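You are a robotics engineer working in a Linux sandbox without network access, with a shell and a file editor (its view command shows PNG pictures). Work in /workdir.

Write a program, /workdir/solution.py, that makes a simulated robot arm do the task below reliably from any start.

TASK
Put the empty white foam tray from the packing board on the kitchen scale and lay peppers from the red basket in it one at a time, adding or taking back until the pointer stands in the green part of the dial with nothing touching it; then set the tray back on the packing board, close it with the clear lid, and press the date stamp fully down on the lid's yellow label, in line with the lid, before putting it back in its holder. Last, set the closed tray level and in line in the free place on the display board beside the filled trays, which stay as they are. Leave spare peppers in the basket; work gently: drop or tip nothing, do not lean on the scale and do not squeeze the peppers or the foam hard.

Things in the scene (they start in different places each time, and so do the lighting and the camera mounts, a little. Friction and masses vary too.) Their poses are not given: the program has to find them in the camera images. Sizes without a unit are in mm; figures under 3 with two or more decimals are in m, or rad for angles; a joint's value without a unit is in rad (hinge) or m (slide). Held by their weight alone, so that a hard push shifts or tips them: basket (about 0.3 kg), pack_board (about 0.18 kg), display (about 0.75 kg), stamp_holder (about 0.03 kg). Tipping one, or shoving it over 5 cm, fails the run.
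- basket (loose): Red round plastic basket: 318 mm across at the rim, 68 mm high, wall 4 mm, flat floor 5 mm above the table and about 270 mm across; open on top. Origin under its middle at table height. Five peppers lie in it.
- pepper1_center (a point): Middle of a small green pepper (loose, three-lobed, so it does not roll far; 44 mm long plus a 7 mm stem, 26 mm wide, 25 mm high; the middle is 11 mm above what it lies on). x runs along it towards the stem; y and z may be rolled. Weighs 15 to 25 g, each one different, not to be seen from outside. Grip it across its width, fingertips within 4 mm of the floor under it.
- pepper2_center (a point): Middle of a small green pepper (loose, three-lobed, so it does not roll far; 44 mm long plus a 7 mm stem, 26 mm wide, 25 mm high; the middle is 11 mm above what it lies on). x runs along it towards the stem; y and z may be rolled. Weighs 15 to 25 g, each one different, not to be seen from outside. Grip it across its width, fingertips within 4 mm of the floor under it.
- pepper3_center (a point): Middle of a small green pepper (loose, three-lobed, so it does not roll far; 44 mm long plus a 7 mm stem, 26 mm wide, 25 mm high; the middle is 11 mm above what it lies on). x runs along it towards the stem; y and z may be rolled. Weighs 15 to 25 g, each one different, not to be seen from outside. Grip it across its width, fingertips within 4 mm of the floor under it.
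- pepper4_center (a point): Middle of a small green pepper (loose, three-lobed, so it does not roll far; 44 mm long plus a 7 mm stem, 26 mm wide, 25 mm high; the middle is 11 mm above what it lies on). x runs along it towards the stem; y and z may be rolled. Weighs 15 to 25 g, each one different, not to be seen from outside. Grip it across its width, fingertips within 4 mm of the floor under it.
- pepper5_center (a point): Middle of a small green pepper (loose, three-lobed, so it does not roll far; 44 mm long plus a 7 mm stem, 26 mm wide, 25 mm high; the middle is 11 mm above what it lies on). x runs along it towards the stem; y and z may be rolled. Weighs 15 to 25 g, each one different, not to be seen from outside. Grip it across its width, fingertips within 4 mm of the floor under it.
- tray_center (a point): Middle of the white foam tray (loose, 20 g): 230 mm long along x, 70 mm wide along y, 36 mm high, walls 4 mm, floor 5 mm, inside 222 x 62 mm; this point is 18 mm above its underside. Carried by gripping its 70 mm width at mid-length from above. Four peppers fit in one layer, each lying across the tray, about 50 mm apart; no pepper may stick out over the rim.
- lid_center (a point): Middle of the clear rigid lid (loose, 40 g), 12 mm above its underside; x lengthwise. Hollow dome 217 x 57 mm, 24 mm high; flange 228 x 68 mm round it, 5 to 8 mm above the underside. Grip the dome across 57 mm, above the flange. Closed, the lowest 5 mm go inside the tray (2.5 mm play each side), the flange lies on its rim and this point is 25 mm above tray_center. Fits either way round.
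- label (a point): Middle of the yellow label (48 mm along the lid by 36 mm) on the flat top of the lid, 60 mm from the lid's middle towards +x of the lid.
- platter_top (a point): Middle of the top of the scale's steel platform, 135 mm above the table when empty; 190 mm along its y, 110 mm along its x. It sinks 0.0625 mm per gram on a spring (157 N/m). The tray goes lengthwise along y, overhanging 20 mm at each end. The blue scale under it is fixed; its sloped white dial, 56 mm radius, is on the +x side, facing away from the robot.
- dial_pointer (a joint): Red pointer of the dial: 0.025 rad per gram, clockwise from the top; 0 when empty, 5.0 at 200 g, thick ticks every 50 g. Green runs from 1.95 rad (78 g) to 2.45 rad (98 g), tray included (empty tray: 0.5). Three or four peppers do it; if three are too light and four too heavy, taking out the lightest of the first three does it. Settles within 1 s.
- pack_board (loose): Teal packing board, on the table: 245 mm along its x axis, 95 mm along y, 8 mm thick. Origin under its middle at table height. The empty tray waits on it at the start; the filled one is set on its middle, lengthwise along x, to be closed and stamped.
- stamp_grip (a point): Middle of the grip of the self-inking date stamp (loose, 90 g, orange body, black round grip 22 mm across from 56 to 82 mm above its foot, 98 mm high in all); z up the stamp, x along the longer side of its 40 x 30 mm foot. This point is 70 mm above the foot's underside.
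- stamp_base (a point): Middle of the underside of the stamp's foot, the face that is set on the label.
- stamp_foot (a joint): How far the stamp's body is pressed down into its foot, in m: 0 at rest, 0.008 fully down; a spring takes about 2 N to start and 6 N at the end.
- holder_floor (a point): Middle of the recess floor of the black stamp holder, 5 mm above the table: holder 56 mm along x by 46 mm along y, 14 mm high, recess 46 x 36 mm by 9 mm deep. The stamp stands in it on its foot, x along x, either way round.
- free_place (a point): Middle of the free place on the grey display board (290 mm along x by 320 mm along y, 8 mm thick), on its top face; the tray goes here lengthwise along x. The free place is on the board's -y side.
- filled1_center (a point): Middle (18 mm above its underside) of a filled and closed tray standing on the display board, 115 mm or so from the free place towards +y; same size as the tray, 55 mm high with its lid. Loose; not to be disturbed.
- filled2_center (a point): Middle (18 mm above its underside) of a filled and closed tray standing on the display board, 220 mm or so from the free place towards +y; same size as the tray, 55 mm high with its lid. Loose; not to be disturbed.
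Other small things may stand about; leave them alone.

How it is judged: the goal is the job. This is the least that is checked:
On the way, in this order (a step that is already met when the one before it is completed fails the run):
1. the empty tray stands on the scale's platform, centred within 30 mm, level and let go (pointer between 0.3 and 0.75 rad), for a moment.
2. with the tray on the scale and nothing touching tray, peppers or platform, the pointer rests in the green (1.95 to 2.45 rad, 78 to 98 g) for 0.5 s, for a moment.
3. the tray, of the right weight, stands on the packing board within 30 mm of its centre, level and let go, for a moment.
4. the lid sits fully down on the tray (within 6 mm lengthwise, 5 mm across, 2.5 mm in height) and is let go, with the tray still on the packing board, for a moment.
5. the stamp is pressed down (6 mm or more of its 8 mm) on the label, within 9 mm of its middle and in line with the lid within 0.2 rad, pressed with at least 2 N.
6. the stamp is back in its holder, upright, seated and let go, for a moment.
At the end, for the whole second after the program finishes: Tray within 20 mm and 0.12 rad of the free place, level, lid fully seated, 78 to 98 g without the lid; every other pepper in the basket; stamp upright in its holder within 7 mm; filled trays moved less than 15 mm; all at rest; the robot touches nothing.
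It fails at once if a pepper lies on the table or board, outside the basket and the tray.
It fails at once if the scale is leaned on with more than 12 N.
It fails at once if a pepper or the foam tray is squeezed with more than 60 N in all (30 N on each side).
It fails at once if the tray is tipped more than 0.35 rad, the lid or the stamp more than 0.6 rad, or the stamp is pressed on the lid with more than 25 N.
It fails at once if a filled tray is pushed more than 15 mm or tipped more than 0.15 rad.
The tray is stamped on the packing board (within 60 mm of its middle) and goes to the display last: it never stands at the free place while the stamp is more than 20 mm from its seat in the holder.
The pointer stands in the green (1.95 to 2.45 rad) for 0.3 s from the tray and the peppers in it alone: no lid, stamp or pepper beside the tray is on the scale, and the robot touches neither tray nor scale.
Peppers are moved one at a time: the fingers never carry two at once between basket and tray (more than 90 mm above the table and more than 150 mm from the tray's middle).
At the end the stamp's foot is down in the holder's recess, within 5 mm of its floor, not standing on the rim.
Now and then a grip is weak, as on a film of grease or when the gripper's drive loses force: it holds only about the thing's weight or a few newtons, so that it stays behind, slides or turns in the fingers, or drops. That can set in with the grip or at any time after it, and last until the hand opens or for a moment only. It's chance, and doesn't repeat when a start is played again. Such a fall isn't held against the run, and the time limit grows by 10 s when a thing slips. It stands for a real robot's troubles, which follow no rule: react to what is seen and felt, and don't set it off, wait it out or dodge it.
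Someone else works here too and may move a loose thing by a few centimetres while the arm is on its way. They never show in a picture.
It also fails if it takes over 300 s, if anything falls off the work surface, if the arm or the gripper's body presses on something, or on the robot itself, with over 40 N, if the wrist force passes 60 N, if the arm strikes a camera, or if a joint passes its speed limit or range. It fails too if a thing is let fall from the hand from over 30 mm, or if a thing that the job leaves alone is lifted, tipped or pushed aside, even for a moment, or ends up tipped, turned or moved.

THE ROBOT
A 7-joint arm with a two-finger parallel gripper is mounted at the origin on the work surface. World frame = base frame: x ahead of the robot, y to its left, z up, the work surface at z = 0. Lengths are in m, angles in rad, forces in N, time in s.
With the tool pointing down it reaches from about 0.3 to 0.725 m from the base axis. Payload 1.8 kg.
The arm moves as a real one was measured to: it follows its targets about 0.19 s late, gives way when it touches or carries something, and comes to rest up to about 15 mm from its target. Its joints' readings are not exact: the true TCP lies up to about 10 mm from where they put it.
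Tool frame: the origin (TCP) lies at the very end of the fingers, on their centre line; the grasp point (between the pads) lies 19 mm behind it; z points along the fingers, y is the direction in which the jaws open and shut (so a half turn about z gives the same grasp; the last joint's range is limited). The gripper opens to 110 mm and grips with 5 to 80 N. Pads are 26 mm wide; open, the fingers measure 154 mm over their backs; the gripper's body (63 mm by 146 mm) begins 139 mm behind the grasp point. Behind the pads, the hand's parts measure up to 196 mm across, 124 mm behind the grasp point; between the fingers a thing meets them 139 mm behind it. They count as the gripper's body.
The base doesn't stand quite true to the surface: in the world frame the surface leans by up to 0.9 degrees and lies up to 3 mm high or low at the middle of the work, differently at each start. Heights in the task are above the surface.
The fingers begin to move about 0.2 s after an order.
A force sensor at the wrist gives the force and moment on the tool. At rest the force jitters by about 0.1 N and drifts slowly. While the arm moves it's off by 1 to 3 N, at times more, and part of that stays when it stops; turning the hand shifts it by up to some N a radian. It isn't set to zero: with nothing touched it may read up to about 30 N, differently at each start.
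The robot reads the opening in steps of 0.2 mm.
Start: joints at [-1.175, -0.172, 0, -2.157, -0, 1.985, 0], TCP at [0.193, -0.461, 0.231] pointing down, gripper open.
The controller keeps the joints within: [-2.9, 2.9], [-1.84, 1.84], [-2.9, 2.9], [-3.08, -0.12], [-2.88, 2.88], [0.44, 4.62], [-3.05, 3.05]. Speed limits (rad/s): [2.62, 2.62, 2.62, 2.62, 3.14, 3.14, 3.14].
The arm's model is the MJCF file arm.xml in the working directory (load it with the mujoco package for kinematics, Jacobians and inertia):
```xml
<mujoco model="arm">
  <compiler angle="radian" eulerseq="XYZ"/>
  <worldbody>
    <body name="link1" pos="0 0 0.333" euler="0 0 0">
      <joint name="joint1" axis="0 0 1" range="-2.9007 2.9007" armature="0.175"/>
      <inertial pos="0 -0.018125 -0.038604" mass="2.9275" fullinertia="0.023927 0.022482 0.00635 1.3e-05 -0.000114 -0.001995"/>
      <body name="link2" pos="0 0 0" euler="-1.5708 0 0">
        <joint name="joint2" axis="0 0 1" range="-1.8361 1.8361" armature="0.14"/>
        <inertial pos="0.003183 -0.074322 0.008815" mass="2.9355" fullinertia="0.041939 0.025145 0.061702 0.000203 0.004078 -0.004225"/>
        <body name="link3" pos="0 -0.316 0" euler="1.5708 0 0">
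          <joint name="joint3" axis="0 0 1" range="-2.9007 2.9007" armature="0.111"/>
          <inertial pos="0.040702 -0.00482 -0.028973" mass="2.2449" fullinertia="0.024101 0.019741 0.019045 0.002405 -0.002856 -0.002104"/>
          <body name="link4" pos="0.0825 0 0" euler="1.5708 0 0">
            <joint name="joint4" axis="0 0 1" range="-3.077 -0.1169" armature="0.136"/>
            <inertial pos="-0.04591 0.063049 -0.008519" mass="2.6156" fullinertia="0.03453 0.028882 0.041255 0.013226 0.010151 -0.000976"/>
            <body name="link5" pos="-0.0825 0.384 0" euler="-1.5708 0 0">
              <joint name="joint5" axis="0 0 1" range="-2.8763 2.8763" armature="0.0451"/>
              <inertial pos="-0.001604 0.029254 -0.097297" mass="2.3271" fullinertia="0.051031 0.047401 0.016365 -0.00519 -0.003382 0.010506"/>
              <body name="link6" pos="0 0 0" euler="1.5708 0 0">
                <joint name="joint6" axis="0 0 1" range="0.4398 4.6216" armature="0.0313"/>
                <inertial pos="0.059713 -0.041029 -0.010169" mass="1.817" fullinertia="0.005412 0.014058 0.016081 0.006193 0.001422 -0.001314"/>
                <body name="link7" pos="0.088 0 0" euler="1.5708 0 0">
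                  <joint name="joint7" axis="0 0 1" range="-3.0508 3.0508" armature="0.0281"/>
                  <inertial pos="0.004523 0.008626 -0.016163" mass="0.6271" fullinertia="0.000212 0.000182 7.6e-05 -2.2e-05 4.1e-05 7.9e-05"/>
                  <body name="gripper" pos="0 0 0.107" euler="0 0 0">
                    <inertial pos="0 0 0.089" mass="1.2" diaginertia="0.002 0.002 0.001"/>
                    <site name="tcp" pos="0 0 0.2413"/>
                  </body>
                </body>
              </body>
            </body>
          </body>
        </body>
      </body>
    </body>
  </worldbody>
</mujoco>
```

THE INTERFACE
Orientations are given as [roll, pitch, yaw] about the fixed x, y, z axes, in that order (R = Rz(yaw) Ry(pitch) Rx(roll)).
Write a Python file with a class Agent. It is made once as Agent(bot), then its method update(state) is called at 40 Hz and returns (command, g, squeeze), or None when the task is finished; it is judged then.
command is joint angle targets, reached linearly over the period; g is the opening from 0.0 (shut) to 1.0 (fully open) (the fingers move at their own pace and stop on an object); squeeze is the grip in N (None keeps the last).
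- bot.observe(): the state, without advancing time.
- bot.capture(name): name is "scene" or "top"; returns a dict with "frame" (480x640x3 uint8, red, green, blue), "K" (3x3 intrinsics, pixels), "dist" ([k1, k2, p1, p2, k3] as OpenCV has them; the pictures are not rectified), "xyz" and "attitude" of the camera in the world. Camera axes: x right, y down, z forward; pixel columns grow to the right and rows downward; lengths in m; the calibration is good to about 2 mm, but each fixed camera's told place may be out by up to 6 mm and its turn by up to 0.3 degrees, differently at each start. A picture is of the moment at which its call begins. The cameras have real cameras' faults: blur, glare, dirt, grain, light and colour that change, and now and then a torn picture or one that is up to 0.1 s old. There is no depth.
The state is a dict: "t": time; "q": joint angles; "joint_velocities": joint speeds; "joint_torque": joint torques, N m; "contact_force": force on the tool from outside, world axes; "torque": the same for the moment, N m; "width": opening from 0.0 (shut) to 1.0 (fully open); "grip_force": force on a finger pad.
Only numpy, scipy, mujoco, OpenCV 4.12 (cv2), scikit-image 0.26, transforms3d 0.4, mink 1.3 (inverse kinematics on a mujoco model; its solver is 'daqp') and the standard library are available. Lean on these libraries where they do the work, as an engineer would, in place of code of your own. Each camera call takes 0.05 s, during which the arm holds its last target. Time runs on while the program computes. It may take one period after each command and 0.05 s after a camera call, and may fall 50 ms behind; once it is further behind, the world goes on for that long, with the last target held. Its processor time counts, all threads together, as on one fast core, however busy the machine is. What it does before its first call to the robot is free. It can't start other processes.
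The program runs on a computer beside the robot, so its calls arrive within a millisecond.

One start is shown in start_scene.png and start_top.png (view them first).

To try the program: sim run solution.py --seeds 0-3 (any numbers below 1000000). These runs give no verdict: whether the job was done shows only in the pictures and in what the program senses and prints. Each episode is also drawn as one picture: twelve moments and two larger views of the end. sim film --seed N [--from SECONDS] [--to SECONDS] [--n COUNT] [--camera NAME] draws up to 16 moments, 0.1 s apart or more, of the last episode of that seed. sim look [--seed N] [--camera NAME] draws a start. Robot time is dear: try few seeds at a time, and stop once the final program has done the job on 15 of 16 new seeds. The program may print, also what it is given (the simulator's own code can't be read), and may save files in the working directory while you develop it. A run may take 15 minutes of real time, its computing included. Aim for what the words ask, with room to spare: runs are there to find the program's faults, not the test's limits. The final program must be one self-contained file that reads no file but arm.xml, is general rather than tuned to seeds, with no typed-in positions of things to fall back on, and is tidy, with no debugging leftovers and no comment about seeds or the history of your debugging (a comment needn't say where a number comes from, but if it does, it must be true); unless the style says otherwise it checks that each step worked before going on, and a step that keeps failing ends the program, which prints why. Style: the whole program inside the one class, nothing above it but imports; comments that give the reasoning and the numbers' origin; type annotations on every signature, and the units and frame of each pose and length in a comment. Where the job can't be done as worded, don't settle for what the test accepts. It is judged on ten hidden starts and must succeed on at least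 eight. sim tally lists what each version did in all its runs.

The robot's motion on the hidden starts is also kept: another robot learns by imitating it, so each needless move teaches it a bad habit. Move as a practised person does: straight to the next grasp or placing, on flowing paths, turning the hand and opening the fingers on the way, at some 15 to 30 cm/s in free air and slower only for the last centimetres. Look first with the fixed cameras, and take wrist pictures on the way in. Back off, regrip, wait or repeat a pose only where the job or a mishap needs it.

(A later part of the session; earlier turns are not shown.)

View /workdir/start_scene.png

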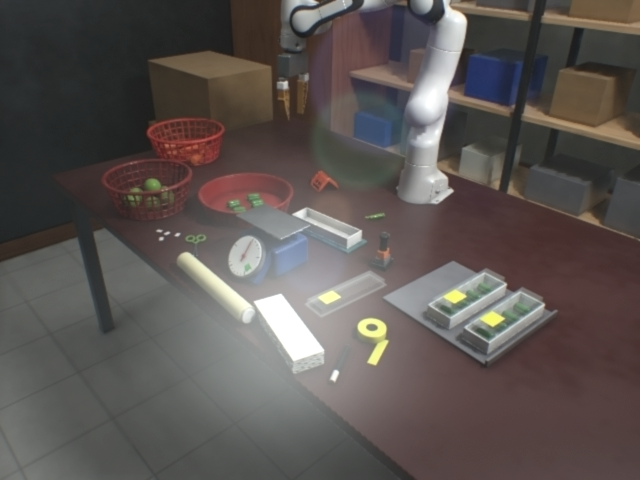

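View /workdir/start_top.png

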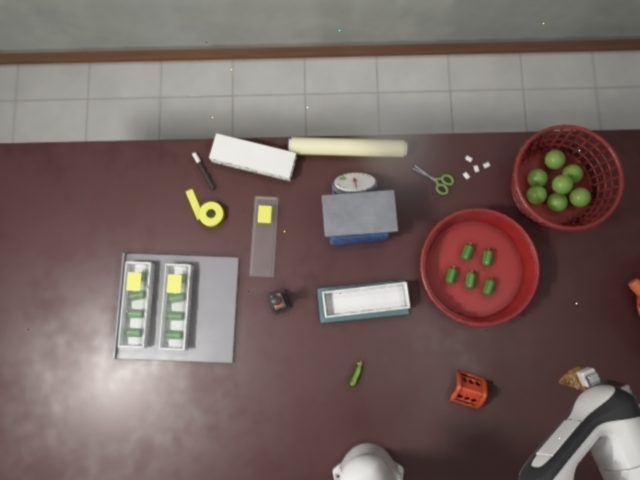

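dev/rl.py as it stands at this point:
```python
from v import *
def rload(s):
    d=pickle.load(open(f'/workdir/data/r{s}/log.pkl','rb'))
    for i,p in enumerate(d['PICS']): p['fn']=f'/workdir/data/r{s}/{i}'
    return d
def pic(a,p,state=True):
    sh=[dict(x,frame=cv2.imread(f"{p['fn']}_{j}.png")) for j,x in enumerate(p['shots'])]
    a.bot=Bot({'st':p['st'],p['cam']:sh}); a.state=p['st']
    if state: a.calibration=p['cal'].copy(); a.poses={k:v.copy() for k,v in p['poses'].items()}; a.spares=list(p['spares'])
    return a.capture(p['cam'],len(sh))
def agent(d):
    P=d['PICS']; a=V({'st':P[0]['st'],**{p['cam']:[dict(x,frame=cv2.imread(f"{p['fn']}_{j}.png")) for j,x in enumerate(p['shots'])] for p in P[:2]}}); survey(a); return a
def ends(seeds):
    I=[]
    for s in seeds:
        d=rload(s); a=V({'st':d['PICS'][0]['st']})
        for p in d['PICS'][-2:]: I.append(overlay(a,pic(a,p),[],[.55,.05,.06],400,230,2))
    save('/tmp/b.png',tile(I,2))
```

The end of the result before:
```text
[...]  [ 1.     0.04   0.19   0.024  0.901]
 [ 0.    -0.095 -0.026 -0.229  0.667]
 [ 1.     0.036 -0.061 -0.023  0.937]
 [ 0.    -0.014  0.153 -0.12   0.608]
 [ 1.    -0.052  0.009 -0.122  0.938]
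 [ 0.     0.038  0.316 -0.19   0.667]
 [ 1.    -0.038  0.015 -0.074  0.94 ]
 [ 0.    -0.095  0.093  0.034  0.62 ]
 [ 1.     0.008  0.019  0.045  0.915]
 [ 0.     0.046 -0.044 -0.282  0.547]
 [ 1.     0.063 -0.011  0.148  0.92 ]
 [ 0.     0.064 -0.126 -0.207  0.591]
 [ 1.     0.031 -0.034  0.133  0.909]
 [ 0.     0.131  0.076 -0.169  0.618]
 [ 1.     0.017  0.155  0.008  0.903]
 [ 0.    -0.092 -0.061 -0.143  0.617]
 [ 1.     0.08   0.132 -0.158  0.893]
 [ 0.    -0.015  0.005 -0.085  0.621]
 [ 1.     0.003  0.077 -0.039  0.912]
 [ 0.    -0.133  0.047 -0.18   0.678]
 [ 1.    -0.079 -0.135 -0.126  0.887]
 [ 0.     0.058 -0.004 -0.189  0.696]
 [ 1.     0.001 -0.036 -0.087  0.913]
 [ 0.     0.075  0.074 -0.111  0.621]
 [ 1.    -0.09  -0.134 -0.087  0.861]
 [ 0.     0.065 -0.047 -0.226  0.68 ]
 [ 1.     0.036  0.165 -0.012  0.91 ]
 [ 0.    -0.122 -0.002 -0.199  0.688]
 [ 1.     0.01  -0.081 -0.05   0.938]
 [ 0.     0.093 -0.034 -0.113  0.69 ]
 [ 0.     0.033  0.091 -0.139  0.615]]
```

```bash
cd /workdir/dev; export OMP_NUM_THREADS=1; python - <<'E'
from rl import *
d=rload(4); L=d['L']; w0=np.r_[L[0][0]['contact_force'],L[0][0]['torque']]
for lo,hi,k in((44.1,44.9,1),(50.1,50.8,1),(55.2,57,3),(64.1,65.1,1)):
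    for l in [l for l in L if lo<l[0]['t']<hi][::k]: print(round(l[0]['t'],2),(l[3][:3]*1e3).round(1),(np.r_[l[0]['contact_force'],l[0]['torque']]-w0).round(2))
    print()
a=agent(d); I=[];J=[]
for s in (3,4,5):
  d=rload(s)
  for p in [p for p in d['PICS'] if p['why']=='pick_spare'][:8]:
    if s==4: c=pic(a,p); I.append(overlay(a,c,[('basket',a.poses['basket'])],[.55,-.25,0],200,160,2))
  for p in [p for p in d['PICS'] if p['why']=='pack'][:4]:
    c=pic(a,p); J.append(overlay(a,c,[('hand',0)],a.tool_pose(c.q)[:3]+[0,0,.02],50,40,8))
save('/tmp/b.png',tile(I+J,4))
E
```

View /tmp/b.png

```text
44.12 [447.7  21.7  23.1] [ 0.95  0.08 -0.72 -0.02  0.01 -0.1 ]
44.15 [447.7  21.7  22.4] [ 1.18  0.03 -0.82 -0.01  0.01 -0.1 ]
44.17 [447.7  21.7  21.8] [ 0.82 -0.01 -0.37 -0.01  0.01 -0.1 ]
44.2 [447.7  21.7  21.2] [ 0.61 -0.26 -0.41 -0.01 -0.   -0.1 ]
44.23 [447.6  21.7  20.6] [ 0.52 -0.15 -1.21 -0.01  0.02 -0.1 ]
44.25 [447.6  21.7  20. ] [ 0.34  0.15 -1.36 -0.01  0.01 -0.1 ]
44.27 [447.5  21.7  19.4] [ 0.54 -0.13 -1.21 -0.02  0.01 -0.11]
44.3 [447.4  21.7  18.8] [ 0.34  0.34 -1.15 -0.02  0.01 -0.1 ]
44.33 [447.3  21.7  18.3] [ 0.15  0.28 -1.17 -0.01  0.01 -0.11]
44.35 [447.2  21.7  17.8] [ 0.41  0.4  -0.83 -0.01  0.03 -0.1 ]
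44.38 [447.2  21.7  17.3] [ 0.06  0.47 -0.85 -0.01  0.03 -0.1 ]
44.4 [447.1  21.7  16.8] [ 0.27  0.48 -0.99 -0.01  0.02 -0.1 ]
44.42 [447.1  21.7  16.4] [ 0.4   0.33 -1.   -0.01  0.02 -0.1 ]
44.45 [447.1  21.7  16. ] [ 0.34  0.21 -0.88 -0.01  0.02 -0.11]
44.48 [447.1  21.7  15.7] [ 0.49  0.51 -0.41 -0.02  0.03 -0.11]
44.5 [447.2  21.7  15.4] [-1.09  0.23  5.52 -0.06  0.66 -0.11]
44.52 [447.6  21.7  15.4] [-1.74  0.13  5.58 -0.04  0.78 -0.11]
44.65 [447.6  21.7  15.4] [ 0.06  0.23  2.39 -0.03  0.36 -0.1 ]
44.67 [447.6  21.7  15.4] [-0.01  0.39  2.43 -0.02  0.38 -0.1 ]
44.7 [447.6  21.7  15.4] [-0.2   0.3   2.35 -0.02  0.38 -0.1 ]
44.73 [447.6  21.7  15.5] [ 0.28  0.51  1.56 -0.01  0.29 -0.1 ]
44.75 [447.6  21.7  15.5] [ 0.74  0.42  1.36 -0.03  0.08 -0.1 ]
44.77 [447.7  21.7  15.5] [ 0.34  0.38  1.09 -0.    0.1  -0.1 ]
44.8 [447.7  21.7  15.5] [ 0.4   0.36  1.1   0.    0.11 -0.1 ]
44.83 [447.7  21.7  15.5] [ 0.54  0.5   1.05  0.    0.11 -0.1 ]
44.85 [447.7  21.7  15.5] [ 0.54  0.4   0.18 -0.02 -0.04 -0.1 ]
44.88 [447.7  21.7  15.5] [ 0.2   0.18  0.05 -0.03  0.08 -0.1 ]

50.12 [444.4  24.3  59.3] [ 0.71 -0.08 -0.39 -0.02  0.01 -0.1 ]
50.15 [444.4  24.3  59. ] [ 0.59 -0.1  -0.53 -0.02  0.01 -0.1 ]
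50.17 [444.4  24.2  58.6] [ 0.53 -0.14 -0.22 -0.02  0.01 -0.1 ]
50.2 [444.4  24.2  58.2] [ 0.5  -0.09  0.11 -0.02  0.01 -0.1 ]
50.23 [444.4  24.1  57.7] [ 0.45 -0.12 -0.01 -0.02  0.02 -0.1 ]
50.25 [444.3  24.1  57.1] [ 0.39 -0.06 -0.51 -0.02  0.01 -0.1 ]
50.27 [444.2  24.   56.5] [ 0.15  0.37 -0.07 -0.02  0.02 -0.1 ]
50.3 [444.1  24.   55.9] [ 0.23  0.41 -0.3  -0.02  0.02 -0.1 ]
50.33 [444.1  23.9  55.3] [ 0.17  0.4  -0.55 -0.02  0.03 -0.1 ]
50.35 [444.   23.9  54.7] [ 0.09  0.49 -0.82 -0.02  0.03 -0.1 ]
50.38 [444.   23.9  54.1] [ 0.1   0.65 -0.88 -0.01  0.04 -0.1 ]
50.4 [444.   23.9  53.6] [ 0.45  0.25 -1.12 -0.02  0.01 -0.1 ]
50.42 [444.1  23.9  53. ] [ 0.43  0.14 -1.09 -0.01  0.02 -0.1 ]
50.45 [444.2  23.9  52.5] [ 0.61  0.29 -0.31 -0.02  0.04 -0.11]
50.48 [444.3  23.9  52. ] [-0.6   0.06  6.31 -0.09  0.67 -0.11]
50.5 [444.6  23.9  51.9] [ 0.86 -0.03  0.43 -0.05  0.02 -0.09]
50.52 [445.   23.9  51.8] [ 0.92  0.14 -0.12 -0.   -0.05 -0.1 ]
50.55 [445.2  23.9  51.6] [ 0.87  0.12 -0.14 -0.01 -0.04 -0.11]
50.58 [445.3  23.9  51.3] [ 1.02  0.27  0.02 -0.01 -0.04 -0.11]
50.6 [445.4  23.9  51. ] [ 0.87  0.32  0.17 -0.   -0.05 -0.12]
50.62 [445.5  23.9  50.6] [ 0.83  0.5  -0.34  0.01 -0.07 -0.11]
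50.65 [445.6  23.9  50.1] [ 1.01  0.22  0.02  0.02 -0.07 -0.12]
50.67 [445.7  23.9  49.8] [-0.34 -0.12  4.54 -0.01  0.25 -0.11]
50.7 [446.2  23.9  49.7] [-0.69  0.04  5.01 -0.01  0.32 -0.07]

55.23 [440.1  86.5 132.5] [ 0.63  0.04 -1.34  0.08 -0.   -0.1 ]
55.3 [440.1  86.4 131.4] [ 0.39  0.22 -0.77  0.05 -0.01 -0.1 ]
55.38 [440.2  86.5 130.4] [ 0.34  0.04 -0.52  0.05 -0.01 -0.1 ]
55.45 [440.4  86.5 129.3] [ 0.13 -0.02 -1.11  0.05 -0.02 -0.1 ]
55.52 [441.   86.3 128. ] [-0.11 -0.47  1.45 -0.08  0.13 -0.09]
55.7 [441.   86.2 128. ] [-0.13 -0.33  1.87 -0.01  0.24 -0.09]
55.77 [440.9  86.2 128. ] [-0.33 -0.31  1.87 -0.    0.25 -0.1 ]
55.85 [440.9  86.2 128. ] [-0.12 -0.18  1.91 -0.    0.25 -0.09]
55.92 [440.9  86.2 127.9] [-0.21 -0.09  2.46  0.01  0.25 -0.09]
56.0 [441.   86.2 127.4] [-0.32 -0.13  2.61 -0.01  0.28 -0.09]
56.08 [440.9  86.2 126.3] [-0.4  -0.27  2.78 -0.05  0.3  -0.1 ]
56.15 [440.9  86.2 125. ] [-0.08 -0.26  3.23 -0.05  0.32 -0.09]
56.23 [440.9  86.1 123.8] [-0.22 -0.62  3.33 -0.08  0.36 -0.09]
56.3 [441.   86.1 122.7] [-0.83 -0.56  3.9  -0.1   0.41 -0.09]
56.38 [441.1  86.2 121.8] [-0.41 -0.67  4.07 -0.12  0.46 -0.09]
56.45 [441.2  86.2 120.9] [-0.56 -1.04  4.7  -0.14  0.46 -0.08]
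56.52 [441.4  86.1 120.1] [-1.66 -1.6   8.71 -0.35  0.71 -0.09]
56.6 [442.   86.  120.1] [-1.06 -1.05  7.35 -0.12  0.62 -0.08]
56.67 [442.1  86.  120.1] [-1.26 -1.05  7.29 -0.13  0.7  -0.08]
56.75 [442.   86.  120.1] [-1.35 -1.35  8.17 -0.18  0.68 -0.08]
56.83 [442.  86. 120.] [-1.24 -1.1   8.58 -0.2   0.7  -0.08]
56.9 [442.  86. 120.] [-1.37 -1.25  8.92 -0.2   0.71 -0.09]
56.98 [442.3  86.1 120.5] [-0.72 -0.57  4.44 -0.04  0.42 -0.09]

64.12 [476.6 407.   34.1] [-0.43  1.24 -2.9  -0.04 -0.03 -0.02]
64.15 [476.6 406.8  31.9] [ 0.38  0.13 -1.79 -0.11 -0.07 -0.02]
64.17 [476.6 406.7  30.2] [ 0.57 -0.   -2.47 -0.12 -0.05 -0.01]
64.2 [476.6 406.7  28.9] [ 0.31  0.11 -2.65 -0.1  -0.02 -0.01]
64.22 [476.7 406.8  28. ] [-0.3   0.26 -2.37 -0.04 -0.02 -0.02]
64.25 [476.9 406.9  27.4] [-0.3   0.5  -1.92 -0.04 -0.05 -0.02]
64.28 [477.  407.   27.1] [ 0.    0.16 -1.54 -0.07 -0.08 -0.01]
64.3 [477.1 407.2  26.8] [-0.15  0.57 -1.38 -0.04 -0.05 -0.02]
64.33 [477.3 407.3  26.5] [ 0.4   0.68 -0.99 -0.02 -0.04 -0.02]
64.35 [477.4 407.4  26.3] [ 0.76  0.46 -1.15 -0.05 -0.05 -0.01]
64.38 [477.5 407.5  26. ] [ 0.73  0.31 -1.12 -0.07 -0.08 -0.02]
64.4 [477.6 407.6  25.6] [ 0.57  0.48 -1.15 -0.04 -0.05 -0.02]
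64.42 [477.6 407.6  25.2] [ 0.82  0.72 -1.27 -0.02 -0.03 -0.01]
64.45 [477.7 407.6  24.8] [ 1.06  0.28 -1.41 -0.05 -0.07 -0.01]
64.47 [477.7 407.7  24.3] [ 0.59  0.29 -0.99 -0.06 -0.07 -0.01]
64.5 [477.7 407.7  23.8] [ 0.68  0.83 -1.31 -0.03 -0.04 -0.01]
64.53 [477.7 407.7  23.2] [ 0.62  0.77 -0.71 -0.03 -0.04 -0.01]
64.55 [477.8 407.7  22.6] [ 0.72  0.23 -0.86 -0.06 -0.06 -0.01]
64.58 [477.8 407.7  22. ] [ 0.62  0.52 -0.94 -0.05 -0.06 -0.01]
64.6 [477.8 407.7  21.4] [-0.05  0.8  -0.76 -0.03 -0.04 -0.01]
64.62 [477.9 407.7  20.9] [-0.09  0.37 -0.59 -0.03 -0.04 -0.01]
64.65 [477.9 407.8  20.4] [-1.14 -1.26  6.53 -0.48  0.46 -0.  ]
64.67 [478.3 408.3  20.6] [-0.99 -1.43  4.06 -0.4   0.35 -0.01]
64.8 [478.4 408.3  20.6] [-0.05 -0.03  1.37 -0.15  0.05 -0.01]
64.83 [478.4 408.3  20.6] [-0.19  0.05  1.3  -0.14  0.09 -0.01]
64.85 [478.4 408.3  20.6] [-0.08 -0.18  1.28 -0.15  0.06 -0.01]
64.88 [478.4 408.3  20.6] [ 0.06  0.16  0.8  -0.12  0.01 -0.02]
64.9 [478.4 408.3  20.6] [ 0.18  0.26  0.42 -0.07 -0.02 -0.  ]
64.92 [478.4 408.3  20.6] [ 0.18  0.27  0.75 -0.03 -0.04 -0.01]
64.95 [478.4 408.3  20.6] [ 0.15  0.38  0.33 -0.05 -0.03 -0.  ]
64.97 [478.4 408.3  20.6] [ 0.24  0.39  0.66 -0.04 -0.04 -0.01]
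65.0 [478.4 408.3  20.6] [ 0.32  0.58  0.15 -0.05 -0.03 -0.01]
65.03 [478.4 408.4  20.6] [ 0.35  0.19 -0.02 -0.06 -0.03 -0.01]
65.05 [478.4 408.3  20.6] [ 0.11  0.43 -0.08 -0.05 -0.05 -0.02]
65.08 [478.4 408.3  20.6] [ 0.32  0.38  0.05 -0.05 -0.04 -0.01]
```

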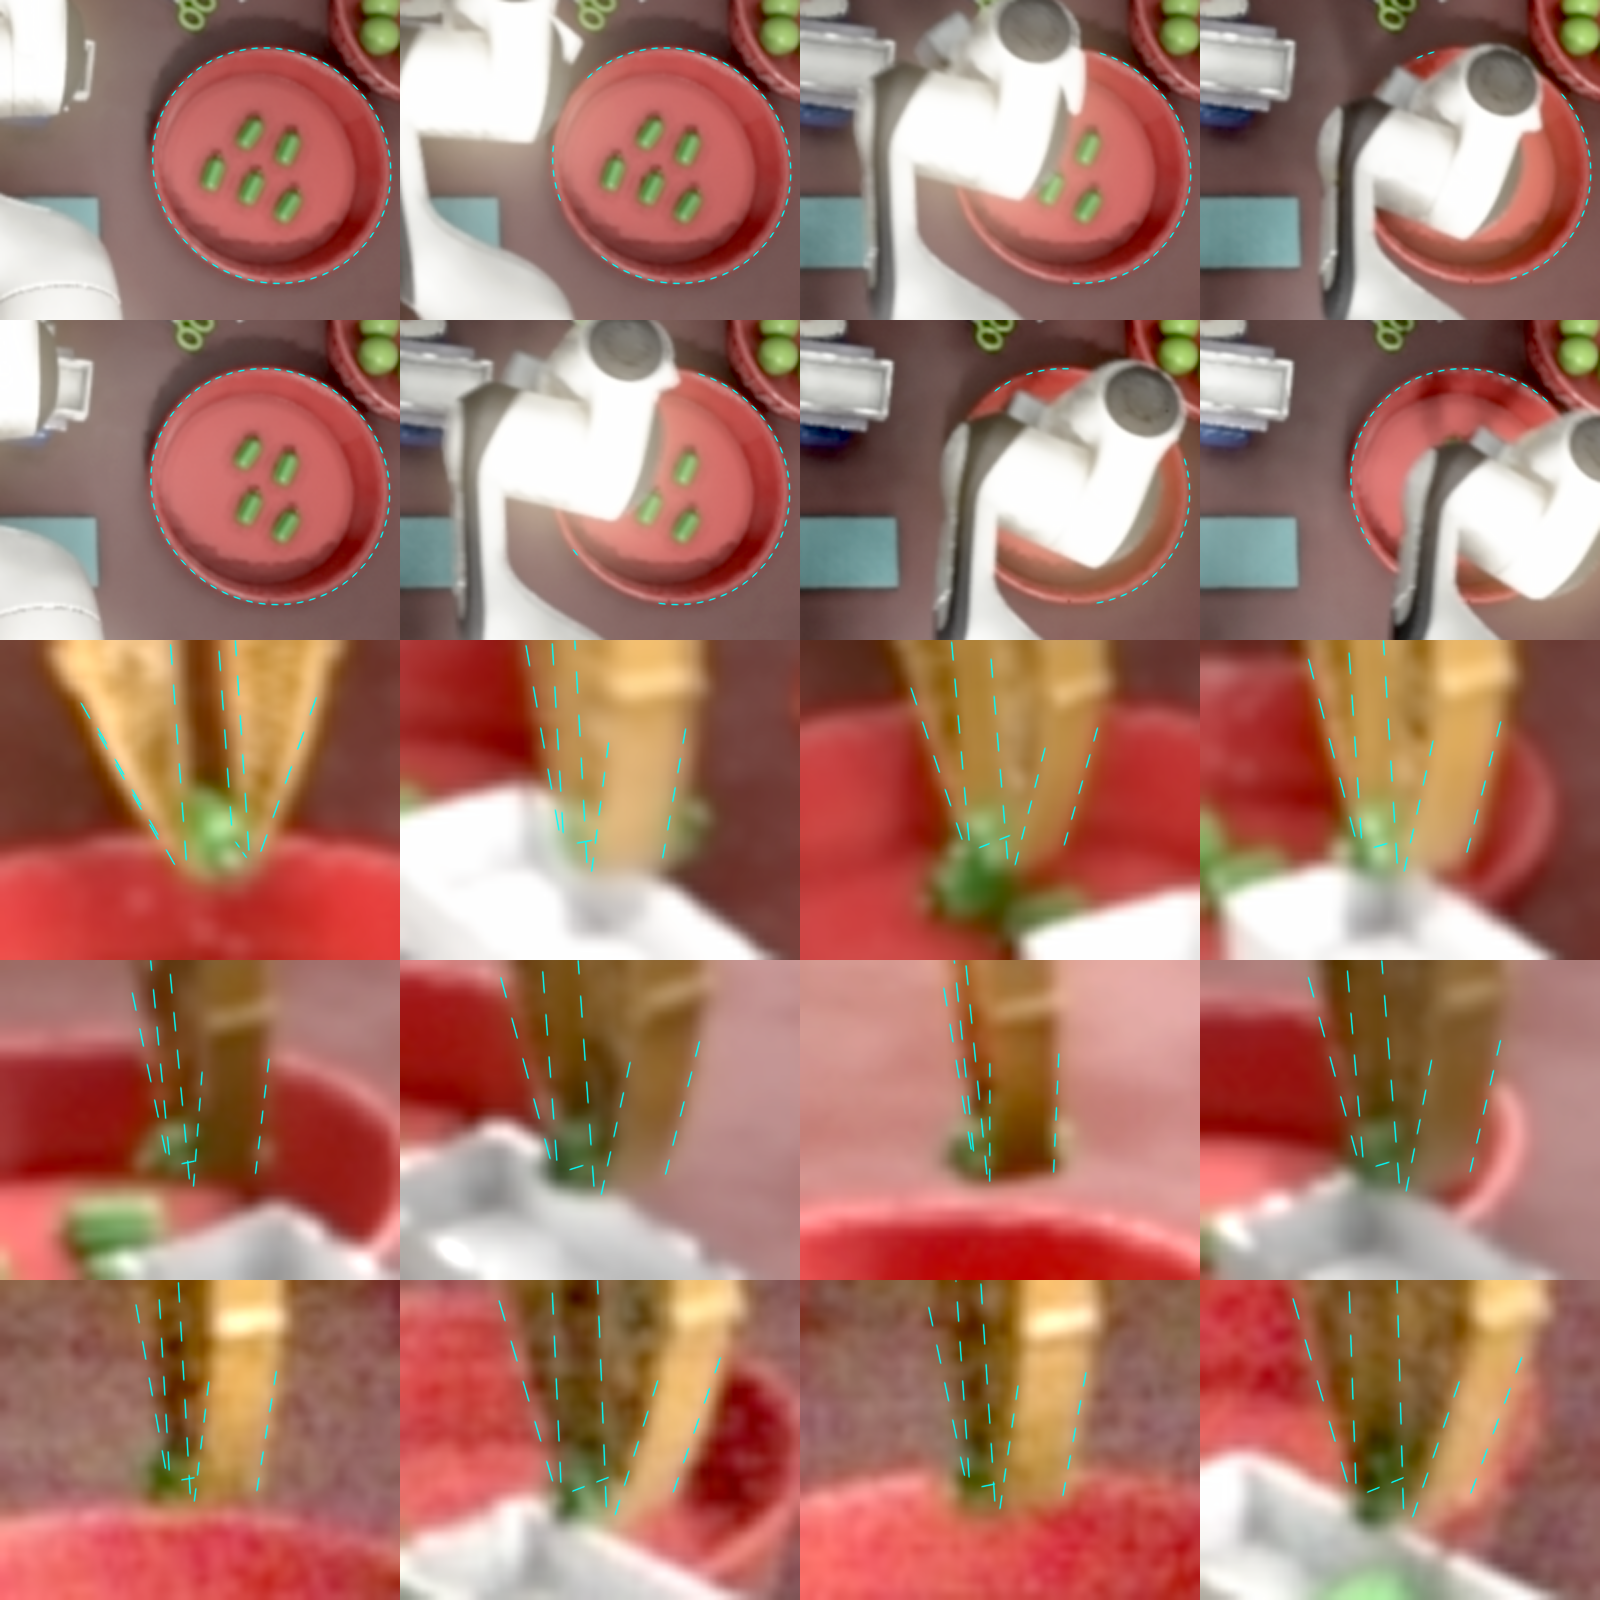

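```bash
cd /workdir/dev; export OMP_NUM_THREADS=1; cat > ev.py <<'E'
from rl import *
import sys
I=[]
for s in map(int,sys.argv[1:]):
    d=rload(s); L=d['L'][:-1]; a=agent(d); a.information=np.eye(22)*1e12; P=d['PICS']
    rel=[L[i+4][0] for i in range(1,len(L)-5) if L[i-1][1][1]==0 and L[i][1][1]>0]
    for i,p in enumerate(P[:-1]):
        if p['cam']=='top' and p['why'] in('add_pepper','close_tray','stamp_label','take_back') and P[i+1]['cam']=='scene':
            t=pic(a,p); sc=pic(a,P[i+1]); n='lid' if p['why']=='stamp_label' else 'tray'; r=[x for x in rel if x['t']<p['st']['t']]
            T=a.tool_pose([x for x in r if x['width']>.4][-1]['q']); pose=a.poses[n]; T[3]=a.nearest(T[3],pose[3]); o=[]
            for pics in([t],[sc]):
                f=a.fit(pics,n,pose); o.append(np.r_[(f.pose-T)[[0,1,3]]*1e3,f.support].round(1))
                if p['why'] in('close_tray','stamp_label'): I.append(overlay(a,pics[0],[(n,f.pose)],pose[:3]+[0,0,.02],100,64,9))
            if r[-1]['width']<.4:
                T=a.tool_pose(r[-1]['q']); pp=a.find_peppers(t,a.poses['tray']+[0,0,.005,0],(.05,.11)); o.append(len(pp)); o.append(((min(pp,key=lambda x:a.apart(x,T))-T)[:2]*1e3).round(1))
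            print(s,p['why'],*o)
save('/tmp/b.png',tile(I[:8],2))
E
python ev.py 2 3 4 5
```

View /tmp/b.png

```text
2 add_pepper [1.  2.2 3.5 1. ] [0.8 0.5 2.4 0.7]
2 add_pepper [0.3 2.1 2.  1. ] [1.8 2.2 0.9 0.7] 1 [-1.1  2.1]
3 add_pepper [-2.4  1.4 -7.   1. ] [ -4.6  -1.9 -10.    0.7]
3 add_pepper [-3.4  2.3 -1.4  1. ] [-4.7 -0.1 -0.9  0.7] 1 [-0.4 -2.9]
3 add_pepper [-3.6  2.1 -2.1  1. ] [-5.3 -0.4 -1.6  0.7] 2 [ 0.5 -2.4]
3 add_pepper [-3.3  2.3 -1.2  1. ] [-7.1 -2.9  4.9  0.7] 3 [-0.3 -3.4]
3 take_back [-2.8  2.4 -1.   1. ] [-8.2 -3.9 -1.5  0.7] 3 [ 1.2 -2.3]
4 add_pepper [ -2.7   0.4 -11.9   0.7] [-4.9 -1.3  1.3  0.8]
4 add_pepper [ -2.    0.7 -16.1   0.6] [-3.4 -0.4 -1.7  0.7] 1 [-0.5 -1.1]
4 add_pepper [ -2.2   0.8 -15.3   0.5] [-4.   0.2  5.   0.7] 2 [ 0.1 -0.5]
4 add_pepper [ -2.2   0.8 -17.1   0.6] [-6.3 -4.1  9.7  0.7] 3 [ 0.5 -1.7]
4 take_back [ -1.4   0.4 -13.2   0.7] [-6.9 -5.9 -6.2  0.7] 3 [ 1.7 -0.6]
4 close_tray [-2.1  1.2 11.8  0.9] [-5.9  0.7 10.8  0.7]
4 stamp_label [-1.9  2.  -5.8  0.8] [-4.3  0.6 62.3  0.6]
5 add_pepper [-1.6  0.6  3.1  0.9] [-2.3 -2.7  2.9  0.7]
5 add_pepper [-1.8  0.9  5.9  0.9] [-0.8 -0.9  4.7  0.7] 1 [2.3 2.5]
5 add_pepper [-1.9  1.   6.   0.9] [-1.8 -1.2  4.1  0.7] 2 [0.5 2. ]
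5 add_pepper [-1.9  0.8  5.1  0.8] [-4.  -3.1  0.8  0.6] 3 [0.7 2.6]
5 take_back [-1.2 -0.3  4.6  0.8] [-4.4 -5.9  4.6  0.7] 3 [1.8 1.3]
5 close_tray [0.2 2.3 2.6 0.9] [-0.2  1.7 18.4  0.7]
```

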